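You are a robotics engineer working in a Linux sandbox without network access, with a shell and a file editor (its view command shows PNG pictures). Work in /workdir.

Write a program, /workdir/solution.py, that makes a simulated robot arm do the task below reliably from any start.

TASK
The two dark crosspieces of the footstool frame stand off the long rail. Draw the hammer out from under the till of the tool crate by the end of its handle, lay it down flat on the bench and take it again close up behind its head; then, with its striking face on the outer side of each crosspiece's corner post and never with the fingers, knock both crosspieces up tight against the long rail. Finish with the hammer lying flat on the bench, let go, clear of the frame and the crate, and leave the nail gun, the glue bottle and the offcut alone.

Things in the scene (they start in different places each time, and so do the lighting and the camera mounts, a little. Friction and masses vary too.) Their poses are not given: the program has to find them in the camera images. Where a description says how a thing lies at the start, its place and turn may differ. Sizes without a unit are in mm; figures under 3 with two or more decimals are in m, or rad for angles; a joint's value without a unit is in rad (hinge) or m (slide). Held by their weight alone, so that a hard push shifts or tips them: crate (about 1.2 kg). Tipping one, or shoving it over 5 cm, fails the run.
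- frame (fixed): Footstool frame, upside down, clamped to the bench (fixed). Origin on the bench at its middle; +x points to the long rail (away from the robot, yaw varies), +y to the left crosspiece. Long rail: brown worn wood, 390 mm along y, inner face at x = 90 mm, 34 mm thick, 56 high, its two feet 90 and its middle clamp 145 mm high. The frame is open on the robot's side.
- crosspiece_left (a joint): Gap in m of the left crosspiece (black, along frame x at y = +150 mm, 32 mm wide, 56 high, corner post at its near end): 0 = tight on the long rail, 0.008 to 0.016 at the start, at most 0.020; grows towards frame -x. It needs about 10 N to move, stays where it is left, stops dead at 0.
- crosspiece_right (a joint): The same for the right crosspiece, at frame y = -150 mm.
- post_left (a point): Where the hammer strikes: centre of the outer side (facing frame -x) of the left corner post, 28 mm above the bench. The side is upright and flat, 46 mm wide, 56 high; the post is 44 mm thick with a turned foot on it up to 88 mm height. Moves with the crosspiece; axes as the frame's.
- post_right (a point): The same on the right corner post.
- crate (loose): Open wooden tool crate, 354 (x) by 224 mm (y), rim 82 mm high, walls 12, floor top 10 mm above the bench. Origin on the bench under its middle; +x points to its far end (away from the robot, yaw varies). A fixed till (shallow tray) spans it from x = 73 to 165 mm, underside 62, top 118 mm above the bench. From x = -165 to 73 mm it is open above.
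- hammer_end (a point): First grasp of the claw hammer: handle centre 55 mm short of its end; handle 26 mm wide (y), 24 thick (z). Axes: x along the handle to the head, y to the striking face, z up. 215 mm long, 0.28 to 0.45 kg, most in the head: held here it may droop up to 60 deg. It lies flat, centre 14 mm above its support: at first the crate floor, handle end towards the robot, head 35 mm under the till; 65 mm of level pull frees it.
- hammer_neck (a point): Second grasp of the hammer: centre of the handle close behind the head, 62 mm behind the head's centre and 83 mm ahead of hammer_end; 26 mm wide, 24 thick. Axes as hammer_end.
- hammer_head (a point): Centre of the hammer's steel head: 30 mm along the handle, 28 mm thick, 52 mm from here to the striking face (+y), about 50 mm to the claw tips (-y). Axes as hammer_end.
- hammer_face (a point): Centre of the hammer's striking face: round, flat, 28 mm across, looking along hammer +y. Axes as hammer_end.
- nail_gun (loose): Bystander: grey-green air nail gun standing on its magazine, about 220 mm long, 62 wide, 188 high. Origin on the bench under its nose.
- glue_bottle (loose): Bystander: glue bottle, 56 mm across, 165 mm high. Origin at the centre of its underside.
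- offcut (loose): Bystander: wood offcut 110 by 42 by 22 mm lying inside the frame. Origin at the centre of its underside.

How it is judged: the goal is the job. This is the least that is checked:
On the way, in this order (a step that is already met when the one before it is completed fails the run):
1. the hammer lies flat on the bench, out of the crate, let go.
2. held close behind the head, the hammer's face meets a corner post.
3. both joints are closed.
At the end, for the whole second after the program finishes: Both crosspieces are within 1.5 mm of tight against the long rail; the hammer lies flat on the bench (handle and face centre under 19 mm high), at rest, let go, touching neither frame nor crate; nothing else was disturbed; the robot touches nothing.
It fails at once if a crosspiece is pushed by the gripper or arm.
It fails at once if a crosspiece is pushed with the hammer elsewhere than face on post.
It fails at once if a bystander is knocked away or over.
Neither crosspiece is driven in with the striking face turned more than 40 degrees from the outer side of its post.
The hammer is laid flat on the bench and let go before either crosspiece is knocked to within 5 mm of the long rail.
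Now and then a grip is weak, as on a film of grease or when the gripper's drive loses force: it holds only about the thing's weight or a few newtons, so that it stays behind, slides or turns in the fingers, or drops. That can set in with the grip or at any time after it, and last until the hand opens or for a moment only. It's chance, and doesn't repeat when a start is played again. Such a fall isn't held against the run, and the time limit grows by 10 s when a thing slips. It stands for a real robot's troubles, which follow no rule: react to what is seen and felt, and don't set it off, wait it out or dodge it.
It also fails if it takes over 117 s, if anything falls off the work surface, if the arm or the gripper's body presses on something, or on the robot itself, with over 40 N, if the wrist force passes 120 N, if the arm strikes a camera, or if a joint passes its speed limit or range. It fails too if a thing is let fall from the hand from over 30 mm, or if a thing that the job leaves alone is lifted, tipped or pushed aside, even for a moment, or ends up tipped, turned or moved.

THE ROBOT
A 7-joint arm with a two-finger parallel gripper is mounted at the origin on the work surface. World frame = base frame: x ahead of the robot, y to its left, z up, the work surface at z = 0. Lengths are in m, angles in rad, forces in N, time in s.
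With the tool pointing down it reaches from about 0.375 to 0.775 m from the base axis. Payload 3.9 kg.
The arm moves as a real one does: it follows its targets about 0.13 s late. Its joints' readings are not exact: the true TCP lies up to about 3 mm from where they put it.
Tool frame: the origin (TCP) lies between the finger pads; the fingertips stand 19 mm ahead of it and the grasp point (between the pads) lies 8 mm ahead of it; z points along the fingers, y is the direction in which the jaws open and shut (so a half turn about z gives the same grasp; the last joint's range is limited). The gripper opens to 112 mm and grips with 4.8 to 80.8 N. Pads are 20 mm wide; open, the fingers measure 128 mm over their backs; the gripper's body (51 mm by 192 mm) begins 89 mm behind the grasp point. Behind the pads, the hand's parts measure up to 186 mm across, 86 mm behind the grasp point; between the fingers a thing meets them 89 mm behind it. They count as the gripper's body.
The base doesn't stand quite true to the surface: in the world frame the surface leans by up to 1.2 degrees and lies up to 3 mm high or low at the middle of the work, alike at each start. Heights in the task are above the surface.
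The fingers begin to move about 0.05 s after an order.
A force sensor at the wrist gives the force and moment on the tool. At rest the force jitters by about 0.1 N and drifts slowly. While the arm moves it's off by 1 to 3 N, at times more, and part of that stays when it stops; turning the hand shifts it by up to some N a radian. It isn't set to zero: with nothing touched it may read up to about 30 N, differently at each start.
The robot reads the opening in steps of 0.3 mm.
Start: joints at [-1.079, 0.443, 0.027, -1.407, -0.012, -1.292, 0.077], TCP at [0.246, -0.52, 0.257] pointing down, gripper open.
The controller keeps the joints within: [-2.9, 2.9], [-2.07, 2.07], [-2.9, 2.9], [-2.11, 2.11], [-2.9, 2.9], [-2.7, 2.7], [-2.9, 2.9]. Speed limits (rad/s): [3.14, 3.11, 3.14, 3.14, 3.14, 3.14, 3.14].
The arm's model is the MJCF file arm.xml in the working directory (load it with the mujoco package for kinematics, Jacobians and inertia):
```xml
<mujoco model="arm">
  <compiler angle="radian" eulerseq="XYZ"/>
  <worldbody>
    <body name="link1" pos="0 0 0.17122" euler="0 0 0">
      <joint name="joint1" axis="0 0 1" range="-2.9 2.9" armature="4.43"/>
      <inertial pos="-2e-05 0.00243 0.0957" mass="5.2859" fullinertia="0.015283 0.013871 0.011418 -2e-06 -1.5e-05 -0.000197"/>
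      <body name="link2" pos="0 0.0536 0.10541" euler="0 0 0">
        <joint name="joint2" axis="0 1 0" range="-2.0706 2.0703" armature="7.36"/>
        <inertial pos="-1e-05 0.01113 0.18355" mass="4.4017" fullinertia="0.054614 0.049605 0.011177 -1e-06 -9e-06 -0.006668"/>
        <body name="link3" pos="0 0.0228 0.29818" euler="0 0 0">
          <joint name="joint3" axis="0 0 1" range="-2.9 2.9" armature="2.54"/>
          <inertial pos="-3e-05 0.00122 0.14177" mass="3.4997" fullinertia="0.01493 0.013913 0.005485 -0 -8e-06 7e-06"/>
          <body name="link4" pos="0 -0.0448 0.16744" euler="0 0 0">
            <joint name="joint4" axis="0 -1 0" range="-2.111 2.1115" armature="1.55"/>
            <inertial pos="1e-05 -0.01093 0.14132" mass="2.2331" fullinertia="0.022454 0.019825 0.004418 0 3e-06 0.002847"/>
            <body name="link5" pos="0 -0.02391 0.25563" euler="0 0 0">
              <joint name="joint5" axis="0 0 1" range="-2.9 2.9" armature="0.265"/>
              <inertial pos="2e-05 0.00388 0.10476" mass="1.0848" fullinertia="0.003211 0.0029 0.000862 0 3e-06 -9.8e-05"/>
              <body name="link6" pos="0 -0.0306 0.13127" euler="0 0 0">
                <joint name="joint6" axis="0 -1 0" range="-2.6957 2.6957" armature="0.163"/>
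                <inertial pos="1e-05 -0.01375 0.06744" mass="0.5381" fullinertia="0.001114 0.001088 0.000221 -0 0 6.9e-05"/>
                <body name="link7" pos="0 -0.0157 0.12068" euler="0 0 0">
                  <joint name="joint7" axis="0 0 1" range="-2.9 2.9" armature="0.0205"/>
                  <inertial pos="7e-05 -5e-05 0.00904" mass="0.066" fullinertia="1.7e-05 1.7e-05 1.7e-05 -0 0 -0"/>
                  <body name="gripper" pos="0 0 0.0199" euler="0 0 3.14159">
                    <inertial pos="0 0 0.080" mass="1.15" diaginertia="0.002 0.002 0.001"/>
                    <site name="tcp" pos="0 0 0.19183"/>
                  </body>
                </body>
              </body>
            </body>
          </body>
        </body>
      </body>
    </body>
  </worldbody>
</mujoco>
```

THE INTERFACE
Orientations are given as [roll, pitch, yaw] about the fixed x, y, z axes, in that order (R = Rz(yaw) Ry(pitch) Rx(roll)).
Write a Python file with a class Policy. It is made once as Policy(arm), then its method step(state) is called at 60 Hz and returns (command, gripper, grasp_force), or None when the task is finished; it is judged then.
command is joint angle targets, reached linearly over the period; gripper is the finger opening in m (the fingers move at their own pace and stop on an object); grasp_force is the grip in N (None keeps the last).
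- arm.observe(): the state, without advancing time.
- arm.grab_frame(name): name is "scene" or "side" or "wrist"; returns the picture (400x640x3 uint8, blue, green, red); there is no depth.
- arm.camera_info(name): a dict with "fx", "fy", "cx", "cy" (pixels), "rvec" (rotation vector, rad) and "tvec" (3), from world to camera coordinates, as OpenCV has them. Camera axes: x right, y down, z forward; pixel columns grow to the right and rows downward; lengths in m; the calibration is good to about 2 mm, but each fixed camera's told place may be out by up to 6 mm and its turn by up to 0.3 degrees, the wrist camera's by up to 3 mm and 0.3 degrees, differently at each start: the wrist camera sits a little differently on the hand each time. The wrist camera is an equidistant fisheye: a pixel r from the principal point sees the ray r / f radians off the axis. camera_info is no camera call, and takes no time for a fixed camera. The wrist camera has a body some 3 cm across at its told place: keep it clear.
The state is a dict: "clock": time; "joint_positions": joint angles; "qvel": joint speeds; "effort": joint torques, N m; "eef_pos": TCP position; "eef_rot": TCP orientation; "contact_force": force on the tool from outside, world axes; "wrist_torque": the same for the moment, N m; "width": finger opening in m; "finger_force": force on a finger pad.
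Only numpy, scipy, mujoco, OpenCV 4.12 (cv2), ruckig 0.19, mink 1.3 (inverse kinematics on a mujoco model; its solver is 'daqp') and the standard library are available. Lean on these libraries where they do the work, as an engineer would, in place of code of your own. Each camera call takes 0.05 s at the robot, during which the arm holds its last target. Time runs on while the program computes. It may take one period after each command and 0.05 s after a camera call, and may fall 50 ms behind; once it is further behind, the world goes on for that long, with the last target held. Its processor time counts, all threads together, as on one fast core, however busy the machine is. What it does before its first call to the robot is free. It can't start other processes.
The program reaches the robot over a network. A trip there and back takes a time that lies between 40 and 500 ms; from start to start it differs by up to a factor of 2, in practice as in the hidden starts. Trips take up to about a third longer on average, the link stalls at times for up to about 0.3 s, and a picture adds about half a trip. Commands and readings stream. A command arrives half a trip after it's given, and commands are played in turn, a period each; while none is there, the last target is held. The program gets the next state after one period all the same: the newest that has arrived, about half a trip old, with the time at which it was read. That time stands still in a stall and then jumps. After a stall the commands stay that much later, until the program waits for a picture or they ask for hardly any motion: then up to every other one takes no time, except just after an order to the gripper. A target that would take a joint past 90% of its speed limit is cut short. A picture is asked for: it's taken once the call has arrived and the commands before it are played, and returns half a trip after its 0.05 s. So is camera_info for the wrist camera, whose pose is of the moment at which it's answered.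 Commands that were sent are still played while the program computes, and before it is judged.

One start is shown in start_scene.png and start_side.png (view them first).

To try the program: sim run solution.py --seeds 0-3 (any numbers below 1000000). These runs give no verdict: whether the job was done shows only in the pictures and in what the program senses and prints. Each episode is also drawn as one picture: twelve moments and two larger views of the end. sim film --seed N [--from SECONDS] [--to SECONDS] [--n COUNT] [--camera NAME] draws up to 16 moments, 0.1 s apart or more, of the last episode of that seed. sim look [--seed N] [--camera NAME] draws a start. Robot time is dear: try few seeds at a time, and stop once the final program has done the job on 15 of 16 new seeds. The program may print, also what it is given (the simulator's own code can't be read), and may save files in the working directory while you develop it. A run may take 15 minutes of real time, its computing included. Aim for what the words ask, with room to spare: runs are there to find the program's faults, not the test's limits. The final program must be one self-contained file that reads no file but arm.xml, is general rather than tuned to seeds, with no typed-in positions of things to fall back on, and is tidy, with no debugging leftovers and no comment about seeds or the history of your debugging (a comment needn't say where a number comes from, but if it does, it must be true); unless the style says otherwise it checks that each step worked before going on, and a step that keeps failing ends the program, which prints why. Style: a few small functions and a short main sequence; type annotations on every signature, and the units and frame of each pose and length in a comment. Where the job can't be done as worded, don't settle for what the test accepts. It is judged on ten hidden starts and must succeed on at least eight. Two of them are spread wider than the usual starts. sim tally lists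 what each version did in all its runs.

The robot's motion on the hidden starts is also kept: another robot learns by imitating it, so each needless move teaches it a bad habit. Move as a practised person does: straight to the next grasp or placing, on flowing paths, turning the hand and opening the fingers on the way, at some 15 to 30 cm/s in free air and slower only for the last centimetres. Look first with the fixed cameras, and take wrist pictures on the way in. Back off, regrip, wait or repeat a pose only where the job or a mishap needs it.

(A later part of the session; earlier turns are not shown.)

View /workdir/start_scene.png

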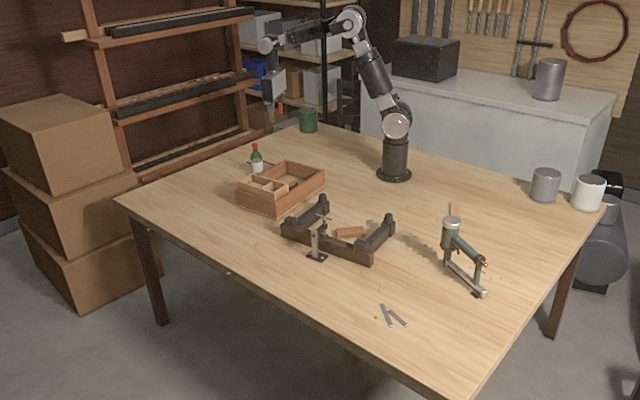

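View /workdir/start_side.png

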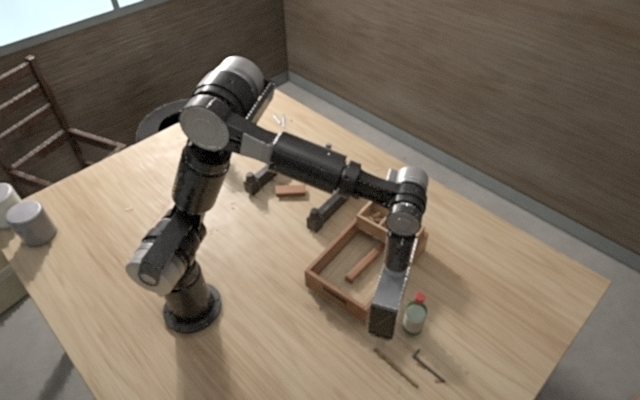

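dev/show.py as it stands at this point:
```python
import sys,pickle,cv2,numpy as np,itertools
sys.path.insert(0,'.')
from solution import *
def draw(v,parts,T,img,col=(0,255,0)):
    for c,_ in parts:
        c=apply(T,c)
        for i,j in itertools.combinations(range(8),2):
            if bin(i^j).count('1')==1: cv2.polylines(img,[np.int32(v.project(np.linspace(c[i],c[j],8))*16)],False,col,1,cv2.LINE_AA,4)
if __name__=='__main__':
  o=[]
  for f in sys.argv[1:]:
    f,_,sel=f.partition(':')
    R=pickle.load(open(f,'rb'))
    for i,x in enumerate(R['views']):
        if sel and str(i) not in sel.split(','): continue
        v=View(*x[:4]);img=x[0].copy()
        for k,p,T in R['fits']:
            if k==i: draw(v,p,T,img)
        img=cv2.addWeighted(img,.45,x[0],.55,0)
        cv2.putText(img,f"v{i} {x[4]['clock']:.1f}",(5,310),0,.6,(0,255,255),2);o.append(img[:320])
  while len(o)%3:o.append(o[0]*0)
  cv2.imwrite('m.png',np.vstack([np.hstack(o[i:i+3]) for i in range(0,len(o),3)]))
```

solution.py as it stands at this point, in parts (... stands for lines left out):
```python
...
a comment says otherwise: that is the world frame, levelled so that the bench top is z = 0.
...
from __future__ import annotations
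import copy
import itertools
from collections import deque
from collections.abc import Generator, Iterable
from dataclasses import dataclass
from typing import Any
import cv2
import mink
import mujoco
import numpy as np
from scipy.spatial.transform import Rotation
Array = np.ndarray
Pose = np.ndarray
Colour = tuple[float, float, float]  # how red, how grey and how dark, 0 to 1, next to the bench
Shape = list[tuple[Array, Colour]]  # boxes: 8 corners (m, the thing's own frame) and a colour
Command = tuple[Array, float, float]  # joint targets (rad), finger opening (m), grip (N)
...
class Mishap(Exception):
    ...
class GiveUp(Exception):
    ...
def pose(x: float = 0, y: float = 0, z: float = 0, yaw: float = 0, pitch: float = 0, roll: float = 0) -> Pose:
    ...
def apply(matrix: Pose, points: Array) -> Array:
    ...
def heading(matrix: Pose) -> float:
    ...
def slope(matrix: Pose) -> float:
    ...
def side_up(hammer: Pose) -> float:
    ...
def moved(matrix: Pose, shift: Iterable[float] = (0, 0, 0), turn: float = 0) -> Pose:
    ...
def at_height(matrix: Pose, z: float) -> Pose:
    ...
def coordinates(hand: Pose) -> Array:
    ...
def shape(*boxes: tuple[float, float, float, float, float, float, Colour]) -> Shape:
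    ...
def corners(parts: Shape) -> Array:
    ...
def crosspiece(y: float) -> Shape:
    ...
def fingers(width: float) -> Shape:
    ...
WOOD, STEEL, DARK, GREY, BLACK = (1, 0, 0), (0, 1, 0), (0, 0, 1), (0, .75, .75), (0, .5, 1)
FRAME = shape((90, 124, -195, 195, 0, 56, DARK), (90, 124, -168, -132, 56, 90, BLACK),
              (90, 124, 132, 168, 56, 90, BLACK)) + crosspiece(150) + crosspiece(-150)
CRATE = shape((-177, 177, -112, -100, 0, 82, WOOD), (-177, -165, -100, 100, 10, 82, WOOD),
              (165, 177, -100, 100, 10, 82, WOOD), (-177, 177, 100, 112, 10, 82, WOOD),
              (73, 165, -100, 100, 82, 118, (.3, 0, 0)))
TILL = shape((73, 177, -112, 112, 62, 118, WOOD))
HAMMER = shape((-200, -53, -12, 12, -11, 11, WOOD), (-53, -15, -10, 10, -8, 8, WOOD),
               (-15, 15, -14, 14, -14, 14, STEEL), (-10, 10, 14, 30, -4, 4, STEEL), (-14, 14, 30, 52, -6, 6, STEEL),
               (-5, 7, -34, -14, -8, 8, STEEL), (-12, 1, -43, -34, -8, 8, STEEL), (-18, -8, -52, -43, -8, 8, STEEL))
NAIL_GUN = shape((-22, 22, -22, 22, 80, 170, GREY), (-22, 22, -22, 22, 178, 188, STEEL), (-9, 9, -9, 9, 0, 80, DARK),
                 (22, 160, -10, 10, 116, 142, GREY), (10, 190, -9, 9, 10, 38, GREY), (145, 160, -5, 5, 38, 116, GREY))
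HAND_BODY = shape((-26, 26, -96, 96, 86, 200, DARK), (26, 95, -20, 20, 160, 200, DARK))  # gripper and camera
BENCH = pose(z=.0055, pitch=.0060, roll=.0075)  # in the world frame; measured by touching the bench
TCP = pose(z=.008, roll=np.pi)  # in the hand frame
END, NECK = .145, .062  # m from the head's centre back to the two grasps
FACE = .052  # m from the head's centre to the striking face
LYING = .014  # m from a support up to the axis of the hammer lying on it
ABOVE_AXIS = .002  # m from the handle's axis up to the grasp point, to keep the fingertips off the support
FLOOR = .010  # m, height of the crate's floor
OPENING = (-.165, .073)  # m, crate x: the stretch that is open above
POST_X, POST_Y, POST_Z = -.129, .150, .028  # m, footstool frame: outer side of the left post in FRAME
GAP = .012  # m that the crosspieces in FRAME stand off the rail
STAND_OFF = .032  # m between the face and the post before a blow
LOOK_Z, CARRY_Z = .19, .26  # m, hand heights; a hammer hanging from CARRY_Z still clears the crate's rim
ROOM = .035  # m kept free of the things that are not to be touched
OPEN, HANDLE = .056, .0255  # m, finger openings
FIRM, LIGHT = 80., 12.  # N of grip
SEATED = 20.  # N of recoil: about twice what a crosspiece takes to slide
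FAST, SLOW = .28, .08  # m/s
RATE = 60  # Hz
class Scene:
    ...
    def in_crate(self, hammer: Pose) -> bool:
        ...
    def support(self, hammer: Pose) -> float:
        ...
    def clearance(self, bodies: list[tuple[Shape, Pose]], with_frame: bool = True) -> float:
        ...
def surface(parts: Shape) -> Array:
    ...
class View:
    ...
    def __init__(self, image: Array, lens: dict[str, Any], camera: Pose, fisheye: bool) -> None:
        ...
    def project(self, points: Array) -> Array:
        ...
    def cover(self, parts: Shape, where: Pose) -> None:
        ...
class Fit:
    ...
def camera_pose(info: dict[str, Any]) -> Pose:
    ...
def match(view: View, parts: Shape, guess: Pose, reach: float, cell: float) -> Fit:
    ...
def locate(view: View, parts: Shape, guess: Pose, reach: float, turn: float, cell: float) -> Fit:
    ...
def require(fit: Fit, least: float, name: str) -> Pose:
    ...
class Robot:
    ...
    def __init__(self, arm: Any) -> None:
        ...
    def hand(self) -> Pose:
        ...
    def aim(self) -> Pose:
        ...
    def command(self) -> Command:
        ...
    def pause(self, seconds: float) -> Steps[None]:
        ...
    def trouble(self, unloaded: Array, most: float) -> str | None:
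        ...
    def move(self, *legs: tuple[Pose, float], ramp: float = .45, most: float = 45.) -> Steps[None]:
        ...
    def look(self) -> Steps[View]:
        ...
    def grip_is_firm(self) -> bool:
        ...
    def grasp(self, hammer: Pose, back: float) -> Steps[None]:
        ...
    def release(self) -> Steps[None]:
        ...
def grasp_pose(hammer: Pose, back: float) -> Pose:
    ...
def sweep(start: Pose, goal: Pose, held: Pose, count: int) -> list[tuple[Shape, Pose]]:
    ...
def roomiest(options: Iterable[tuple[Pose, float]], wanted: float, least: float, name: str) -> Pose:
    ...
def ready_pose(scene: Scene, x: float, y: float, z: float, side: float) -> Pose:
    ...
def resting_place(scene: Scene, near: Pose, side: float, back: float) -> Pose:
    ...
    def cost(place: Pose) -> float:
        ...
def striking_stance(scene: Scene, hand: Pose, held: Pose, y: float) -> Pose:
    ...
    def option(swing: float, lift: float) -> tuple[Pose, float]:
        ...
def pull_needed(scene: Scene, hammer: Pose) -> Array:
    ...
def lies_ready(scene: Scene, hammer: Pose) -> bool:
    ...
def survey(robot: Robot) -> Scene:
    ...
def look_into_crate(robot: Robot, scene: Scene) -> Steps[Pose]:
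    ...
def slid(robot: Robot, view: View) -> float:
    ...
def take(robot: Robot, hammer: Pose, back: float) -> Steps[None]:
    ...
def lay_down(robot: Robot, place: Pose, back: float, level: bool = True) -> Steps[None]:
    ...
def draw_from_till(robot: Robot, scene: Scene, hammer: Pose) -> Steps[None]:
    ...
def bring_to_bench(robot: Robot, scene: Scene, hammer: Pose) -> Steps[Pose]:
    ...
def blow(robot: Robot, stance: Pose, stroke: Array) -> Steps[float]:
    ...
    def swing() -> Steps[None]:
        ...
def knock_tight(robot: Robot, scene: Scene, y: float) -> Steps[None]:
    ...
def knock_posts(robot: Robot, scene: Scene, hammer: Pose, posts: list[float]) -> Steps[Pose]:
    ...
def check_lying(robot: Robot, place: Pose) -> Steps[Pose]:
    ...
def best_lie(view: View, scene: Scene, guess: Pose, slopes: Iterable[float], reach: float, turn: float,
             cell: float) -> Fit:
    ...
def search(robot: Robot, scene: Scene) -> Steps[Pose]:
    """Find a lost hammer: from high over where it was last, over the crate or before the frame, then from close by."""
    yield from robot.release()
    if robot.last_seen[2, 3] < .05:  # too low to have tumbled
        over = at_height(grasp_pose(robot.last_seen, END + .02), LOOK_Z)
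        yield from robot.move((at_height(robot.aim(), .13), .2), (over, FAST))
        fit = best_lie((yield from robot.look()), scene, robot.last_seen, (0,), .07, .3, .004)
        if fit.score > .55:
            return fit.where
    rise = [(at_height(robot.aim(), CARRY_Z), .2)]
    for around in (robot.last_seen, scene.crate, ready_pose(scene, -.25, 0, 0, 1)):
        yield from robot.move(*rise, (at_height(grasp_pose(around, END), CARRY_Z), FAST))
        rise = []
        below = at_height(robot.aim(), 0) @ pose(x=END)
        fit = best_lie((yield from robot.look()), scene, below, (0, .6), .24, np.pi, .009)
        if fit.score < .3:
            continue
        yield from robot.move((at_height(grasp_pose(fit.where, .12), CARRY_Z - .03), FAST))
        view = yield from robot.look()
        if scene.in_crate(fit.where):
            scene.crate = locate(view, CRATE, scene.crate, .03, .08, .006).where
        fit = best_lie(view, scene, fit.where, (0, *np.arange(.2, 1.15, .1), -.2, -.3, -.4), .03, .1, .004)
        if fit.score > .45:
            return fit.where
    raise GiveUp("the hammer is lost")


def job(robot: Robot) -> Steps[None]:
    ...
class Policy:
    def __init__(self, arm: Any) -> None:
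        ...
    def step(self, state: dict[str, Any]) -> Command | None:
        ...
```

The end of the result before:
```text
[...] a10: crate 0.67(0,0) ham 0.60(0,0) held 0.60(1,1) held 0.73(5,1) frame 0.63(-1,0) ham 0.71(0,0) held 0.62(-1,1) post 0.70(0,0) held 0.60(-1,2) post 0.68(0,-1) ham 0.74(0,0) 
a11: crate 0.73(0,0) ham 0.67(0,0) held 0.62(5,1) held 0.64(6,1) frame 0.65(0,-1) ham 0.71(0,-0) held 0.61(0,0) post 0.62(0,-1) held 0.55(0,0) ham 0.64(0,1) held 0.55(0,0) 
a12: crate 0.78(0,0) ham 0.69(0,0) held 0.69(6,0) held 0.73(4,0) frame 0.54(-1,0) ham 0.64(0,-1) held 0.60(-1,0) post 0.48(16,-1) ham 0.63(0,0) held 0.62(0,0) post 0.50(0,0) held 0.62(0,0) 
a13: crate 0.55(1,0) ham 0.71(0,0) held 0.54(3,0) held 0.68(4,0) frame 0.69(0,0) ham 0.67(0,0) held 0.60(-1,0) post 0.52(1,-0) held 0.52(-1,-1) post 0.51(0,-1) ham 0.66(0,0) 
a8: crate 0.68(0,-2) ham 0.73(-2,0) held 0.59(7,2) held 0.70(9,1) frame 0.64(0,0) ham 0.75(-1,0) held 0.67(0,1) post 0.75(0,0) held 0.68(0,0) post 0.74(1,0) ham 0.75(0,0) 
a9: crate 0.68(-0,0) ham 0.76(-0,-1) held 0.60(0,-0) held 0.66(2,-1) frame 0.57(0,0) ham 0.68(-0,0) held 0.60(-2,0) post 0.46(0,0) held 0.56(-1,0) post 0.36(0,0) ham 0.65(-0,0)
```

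```bash
cd /workdir; sed -i 's/if fit.score > .55:/if fit.score > .5:/' solution.py
cat >> dev/hook.py <<'E'
FAULT=None
#FAULT
_fs={'n':0,'was':False,'t':None,'over':False}
def _fault(s,st,c):
    if not FAULT: return c
    n,delay,dur,force=FAULT; r=s.robot; h=r.held is not None
    if h and not _fs['was']:
        _fs['n']+=1; _fs['t']=len(_R['log'])
    _fs['was']=h
    if _fs['n']==n and not _fs['over']:
        k=(len(_R['log'])-_fs['t'])/60
        if c[1]>0 or k>delay+dur: _fs['over']=True
        elif k>delay: return (c[0],c[1],force) if force else (c[0],.034,c[2])
    return c
E
cat > dev/go.sh <<'E'
#!/bin/bash
# go.sh seeds tag [fault]
cd /workdir; cat solution.py dev/hook.py | sed "s/^#FAULT/FAULT=${3:-None}/" > dev/run_$2.py
sim run dev/run_$2.py --seeds $1 > runs/$2.txt 2>&1
python - $2 <<'P'
import re,sys,os
tag=sys.argv[1];seed=None
for l in open(f'runs/{tag}.txt'):
    m=re.match(r'seed (\d+):',l)
    if m: seed=m[1]
    m=re.search(r'saved (\S+)',l)
    if m: os.rename(m[1],f'runs/{tag}{seed}.pkl')
P
grep -v 'saved\|printed\| v0 ' runs/$2.txt
E
chmod +x dev/go.sh; dev/go.sh 11-12 b; dev/go.sh 2 c "(1,1.9,0.8,5.)";  dev/go.sh 3 d "(1,1.3,99,5.)"
```

```text
seed 11: ran (30.79 s, 0.37 s of it while the program computed)
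  peaks (forces smoothed over 0.04 s; joint_speed as a share of its limit): {'wrist_N': 25.79, 'joint_speed': 0.67}
      3.0 v1 crate 0.74 d=(-4.1,6.0,-0.006) at (0.516,-0.286,-0.03) lag 0.8 cpu 0.17
      3.0 v1 hammer 0.67 d=(3.0,-0.9,-0.025) at (0.627,-0.289,-0.05) lag 0.8 cpu 0.22
      5.2 finger force 58.3 width 0.0265
      5.3 finger force 77.9 width 0.0258
      6.9 v2 hammer 0.57 d=(1.9,2.6,0.000) at (0.147,0.003,0.00) lag 1.4 cpu 0.07
     11.1 v3 hammer 0.59 d=(6.0,2.6,0.000) at (0.151,0.003,0.00) lag 1.3 cpu 0.07
     11.1 v3 frame 0.65 d=(-3.1,0.2,-0.025) at (0.598,0.223,0.07) lag 1.3 cpu 0.23
     14.5 v4 hammer 0.74 d=(1.1,3.5,0.038) at (0.386,0.132,-1.46) lag 0.6 cpu 0.20
          stance -0.15 yaw -1.57 slope -0.00 gun [-0.028  0.231] cpu 0.02
     17.8 v5 hammer 0.60 d=(0.0,-0.4,0.000) at (0.062,-0.000,0.00) lag 1.3 cpu 0.07
     17.8 v5 post 0.62 d=(3.0,-1.6,0.000) at (0.611,0.072,0.07) lag 1.3 cpu 0.05
     19.3 BLOW stroke 61.0 went 52.1 recoil 10.3 wmax 25.5
     20.9 BLOW stroke 69.0 went 53.5 recoil 23.3 wmax 25.5
          stance 0.15 yaw -1.57 slope 0.60 gun [-0.028  0.231] cpu 0.09
     23.3 v6 hammer 0.55 d=(-1.0,0.0,0.000) at (0.061,0.000,0.00) lag 0.5 cpu 0.04
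     23.3 v6 post 0.64 d=(8.4,-0.4,0.000) at (0.596,0.373,0.07) lag 0.5 cpu 0.05
     24.8 BLOW stroke 61.0 went 52.0 recoil 16.8 wmax 25.5
     26.4 BLOW stroke 69.0 went 51.9 recoil 24.2 wmax 25.5
     29.3 v7 hammer 0.67 d=(-2.2,-1.8,-0.006) at (0.363,0.384,-1.51) lag 0.3 cpu 0.14
    done: both crosspieces are tight and the hammer lies on the bench
seed 12: ran (30.12 s, 0.33 s of it while the program computed)
  peaks (forces smoothed over 0.04 s; joint_speed as a share of its limit): {'wrist_N': 31.36, 'joint_speed': 0.73}
      3.1 v1 crate 0.71 d=(-7.3,-12.0,-0.019) at (0.494,-0.390,-0.22) lag 0.8 cpu 0.16
      3.1 v1 hammer 0.73 d=(2.7,13.9,0.013) at (0.605,-0.401,-0.21) lag 0.8 cpu 0.24
      7.0 v2 hammer 0.68 d=(6.0,0.0,0.000) at (0.151,0.000,0.00) lag 1.0 cpu 0.07
     11.6 v3 hammer 0.72 d=(4.6,1.0,0.000) at (0.150,0.001,0.00) lag 1.3 cpu 0.06
     11.6 v3 frame 0.62 d=(-5.1,-2.0,0.015) at (0.579,0.228,-0.00) lag 1.3 cpu 0.17
     15.1 v4 hammer 0.67 d=(0.0,-0.0,-0.013) at (0.357,0.154,-1.59) lag 0.4 cpu 0.17
          stance -0.15 yaw -1.57 slope -0.00 gun [-0.107  0.26 ] cpu 0.02
     18.4 v5 hammer 0.62 d=(0.4,0.0,0.000) at (0.062,0.000,0.00) lag 0.3 cpu 0.06
     18.4 v5 post 0.50 d=(-1.4,-0.6,-0.000) at (0.577,0.077,-0.00) lag 0.3 cpu 0.04
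     19.9 BLOW stroke 61.0 went 47.8 recoil 18.3 wmax 25.5
     21.6 BLOW stroke 69.0 went 48.4 recoil 31.6 wmax 25.5
          stance 0.15 yaw -1.33 slope 0.60 gun [-0.107  0.26 ] cpu 0.33
     24.0 v6 hammer 0.62 d=(0.0,1.0,0.000) at (0.062,0.001,0.00) lag 0.4 cpu 0.06
     24.0 v6 post 0.65 d=(2.9,-1.4,-0.000) at (0.582,0.376,-0.00) lag 0.4 cpu 0.08
     25.6 BLOW stroke 61.0 went 44.7 recoil 25.7 wmax 25.5
     28.6 v7 hammer 0.64 d=(-0.9,-0.6,-0.006) at (0.327,0.355,-1.58) lag 0.6 cpu 0.14
    done: both crosspieces are tight and the hammer lies on the bench
seed 11 drawn, picture: /workdir/pics/film_28_11.png
seed 12 drawn, picture: /workdir/pics/film_28_12.png
2 run
seed 2: ran (34.64 s, 4.18 s of it while the program computed)
  peaks (forces smoothed over 0.04 s; joint_speed as a share of its limit): {'wrist_N': 6.83, 'joint_speed': 0.51}
      3.5 v1 crate 0.68 d=(-7.3,-18.0,-0.031) at (0.506,-0.194,0.01) lag 0.6 cpu 0.16
      3.5 v1 hammer 0.67 d=(0.6,11.3,-0.044) at (0.614,-0.182,-0.04) lag 0.6 cpu 0.22
      7.5 v2 hammer 0.63 d=(2.8,-1.0,0.000) at (0.148,-0.001,0.00) lag 0.6 cpu 0.05
      8.6 finger force 5.0 width 0.0262
      8.9 finger force 0.0 width 0.0171
    the hammer slipped out of the fingers: looking for the hammer
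     11.4 v3 LIE 0.69 at [ 0.304 -0.089  0.024] yaw -3.12 slope -0.00 side -1.0 cpu 1.64
     15.4 v4 LIE 0.37 at [ 0.338 -0.083  0.014] yaw -3.11 slope -0.00 side -1.0 cpu 4.73
     20.2 v5 LIE 0.55 at [ 0.276 -0.092  0.024] yaw -3.11 slope -0.00 side 1.0 cpu 1.45
     24.2 v6 LIE 0.37 at [ 0.305 -0.086  0.014] yaw -3.11 slope 0.00 side -1.0 cpu 3.92
     28.0 v7 LIE 0.39 at [0.68  0.346 0.014] yaw 1.48 slope -0.00 side -1.0 cpu 1.55
     32.3 v8 LIE 0.30 at [0.711 0.335 0.014] yaw 1.34 slope -0.00 side -1.0 cpu 3.65
    stopping: the hammer is lost
seed 2 drawn, picture: /workdir/pics/film_29_2.png
1 run
seed 3: stopped at 14.62 s: the force at the wrist passed 120 N (14.62 s, 0.33 s of it while the program computed)
  peaks (forces smoothed over 0.04 s; joint_speed as a share of its limit): {'wrist_N': 130.05, 'joint_speed': 0.5}
      3.5 v1 crate 0.57 d=(-7.3,-0.0,-0.019) at (0.504,-0.235,0.02) lag 0.6 cpu 0.15
      3.5 v1 hammer 0.63 d=(4.0,-16.9,-0.019) at (0.616,-0.250,0.00) lag 0.6 cpu 0.23
      7.3 v2 hammer 0.46 d=(1.6,1.6,0.000) at (0.147,0.002,0.00) lag 0.7 cpu 0.06
      8.0 finger force 4.8 width 0.0265
     11.3 v3 hammer 0.22 d=(38.6,0.0,0.000) at (0.184,0.000,0.00) lag 1.0 cpu 0.07
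     11.3 v3 frame 0.70 d=(6.1,-4.7,-0.005) at (0.621,0.168,0.20) lag 1.0 cpu 0.20
     12.9 finger force 5.0 width 0.0258
seed 3 drawn, picture: /workdir/pics/film_30_3.png
1 run
```

```bash
cd /workdir; python dev/show.py runs/c2.pkl:2,3,4,5,6,7; sim film --seed 3 --from 7.5 --to 14.6 --n 16 --camera side; sim film --seed 2 --from 8 --to 11 --n 12 --camera side
```

View /workdir/m.png

View /workdir/pics/film_28_12.png

```text
picture: /workdir/pics/part_0_3.png
picture: /workdir/pics/part_1_2.png
```

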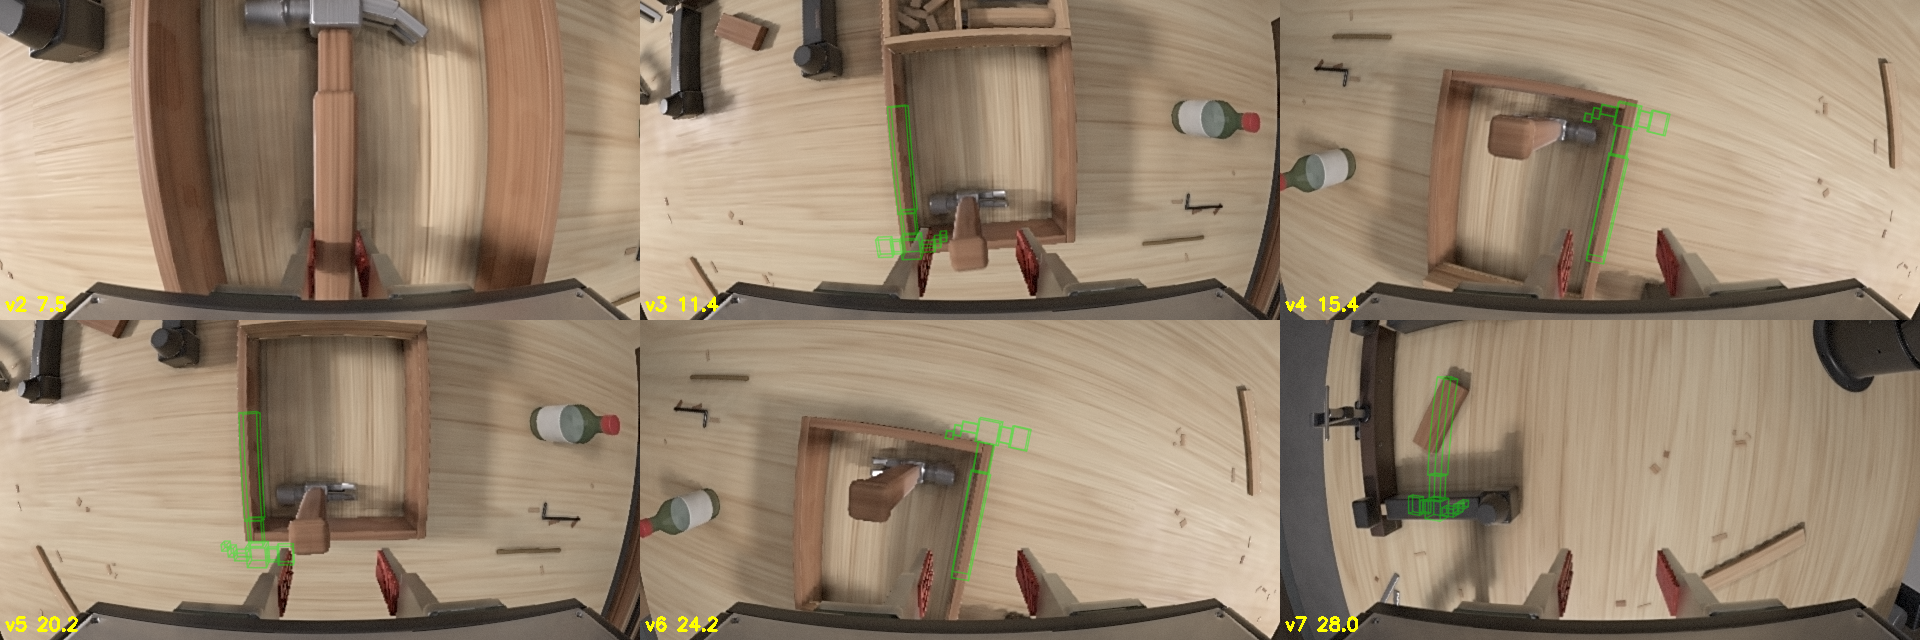

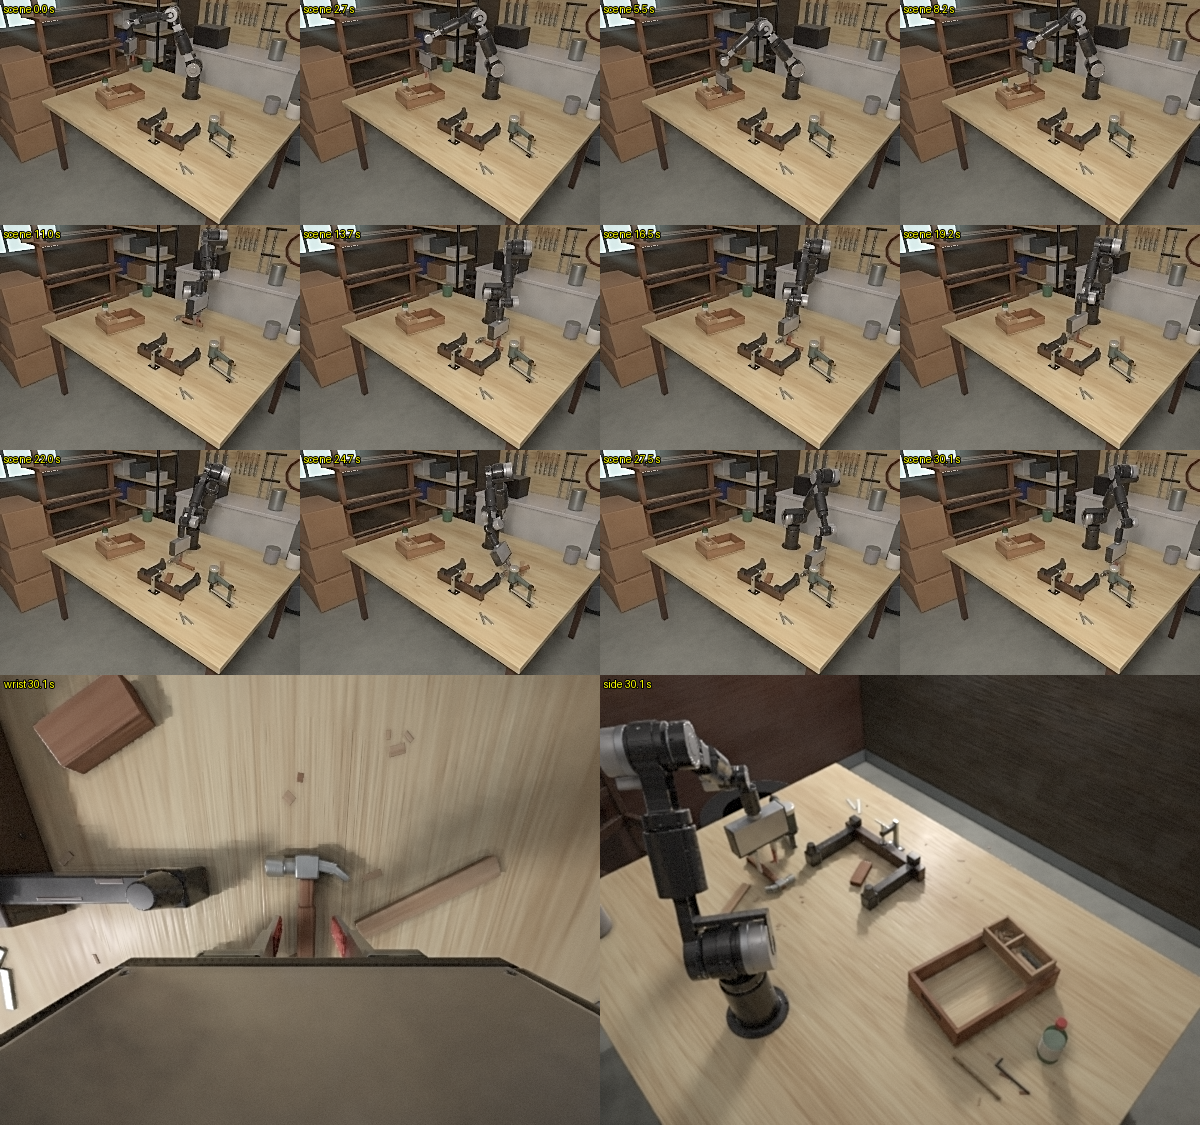

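View /workdir/pics/part_0_3.png

View /workdir/pics/part_1_2.png

```bash
cd /workdir; sim film --seed 3 --from 11 --to 14.6 --n 16 --camera wrist
```

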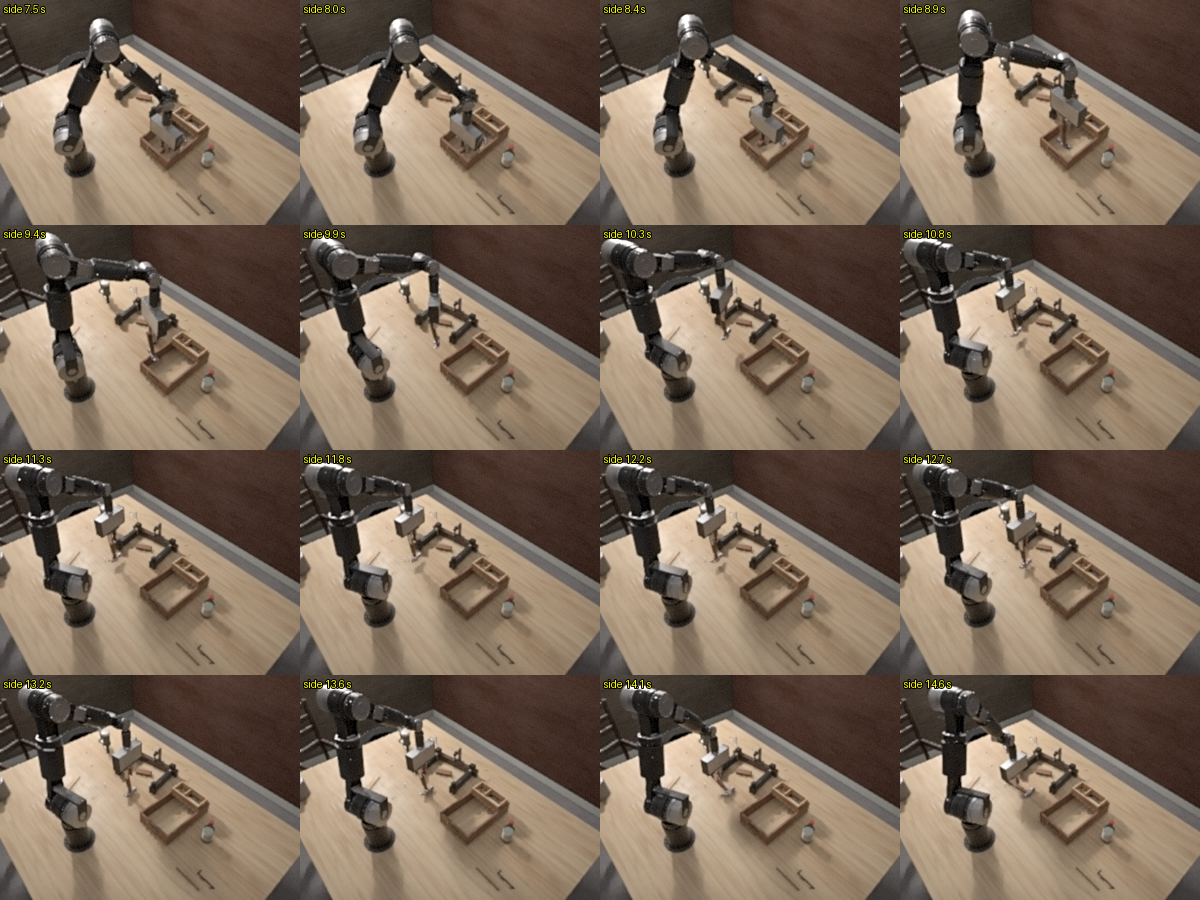

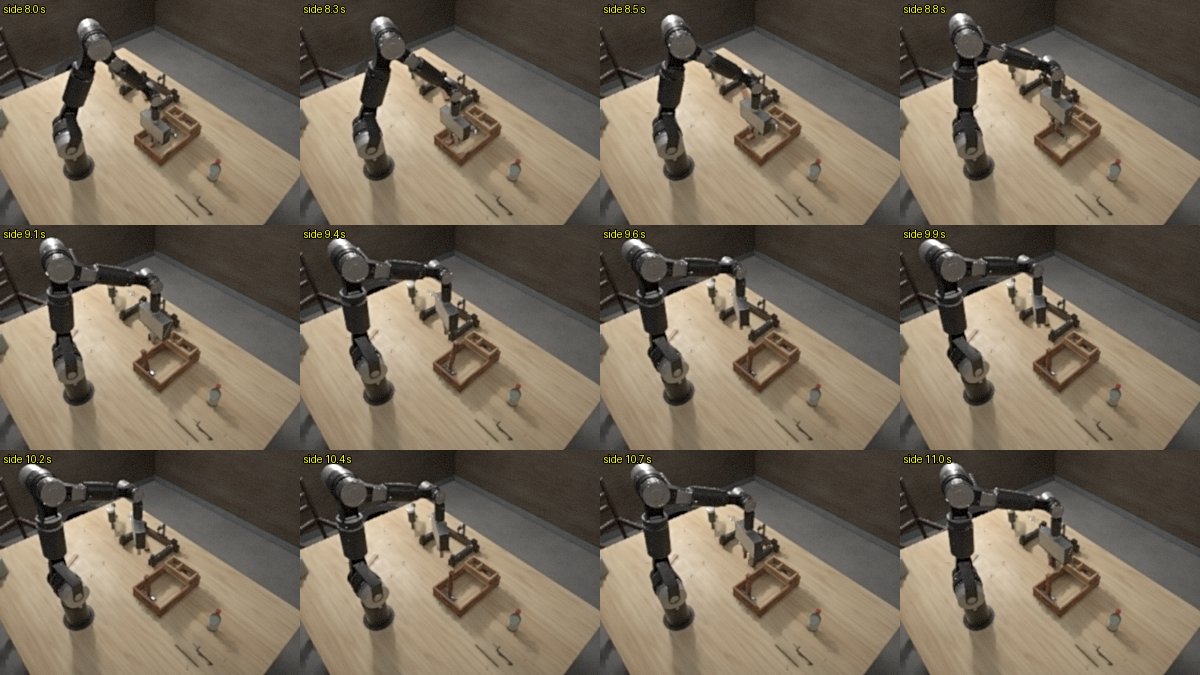

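```text
picture: /workdir/pics/part_2_3.png
```

View /workdir/pics/part_2_3.png

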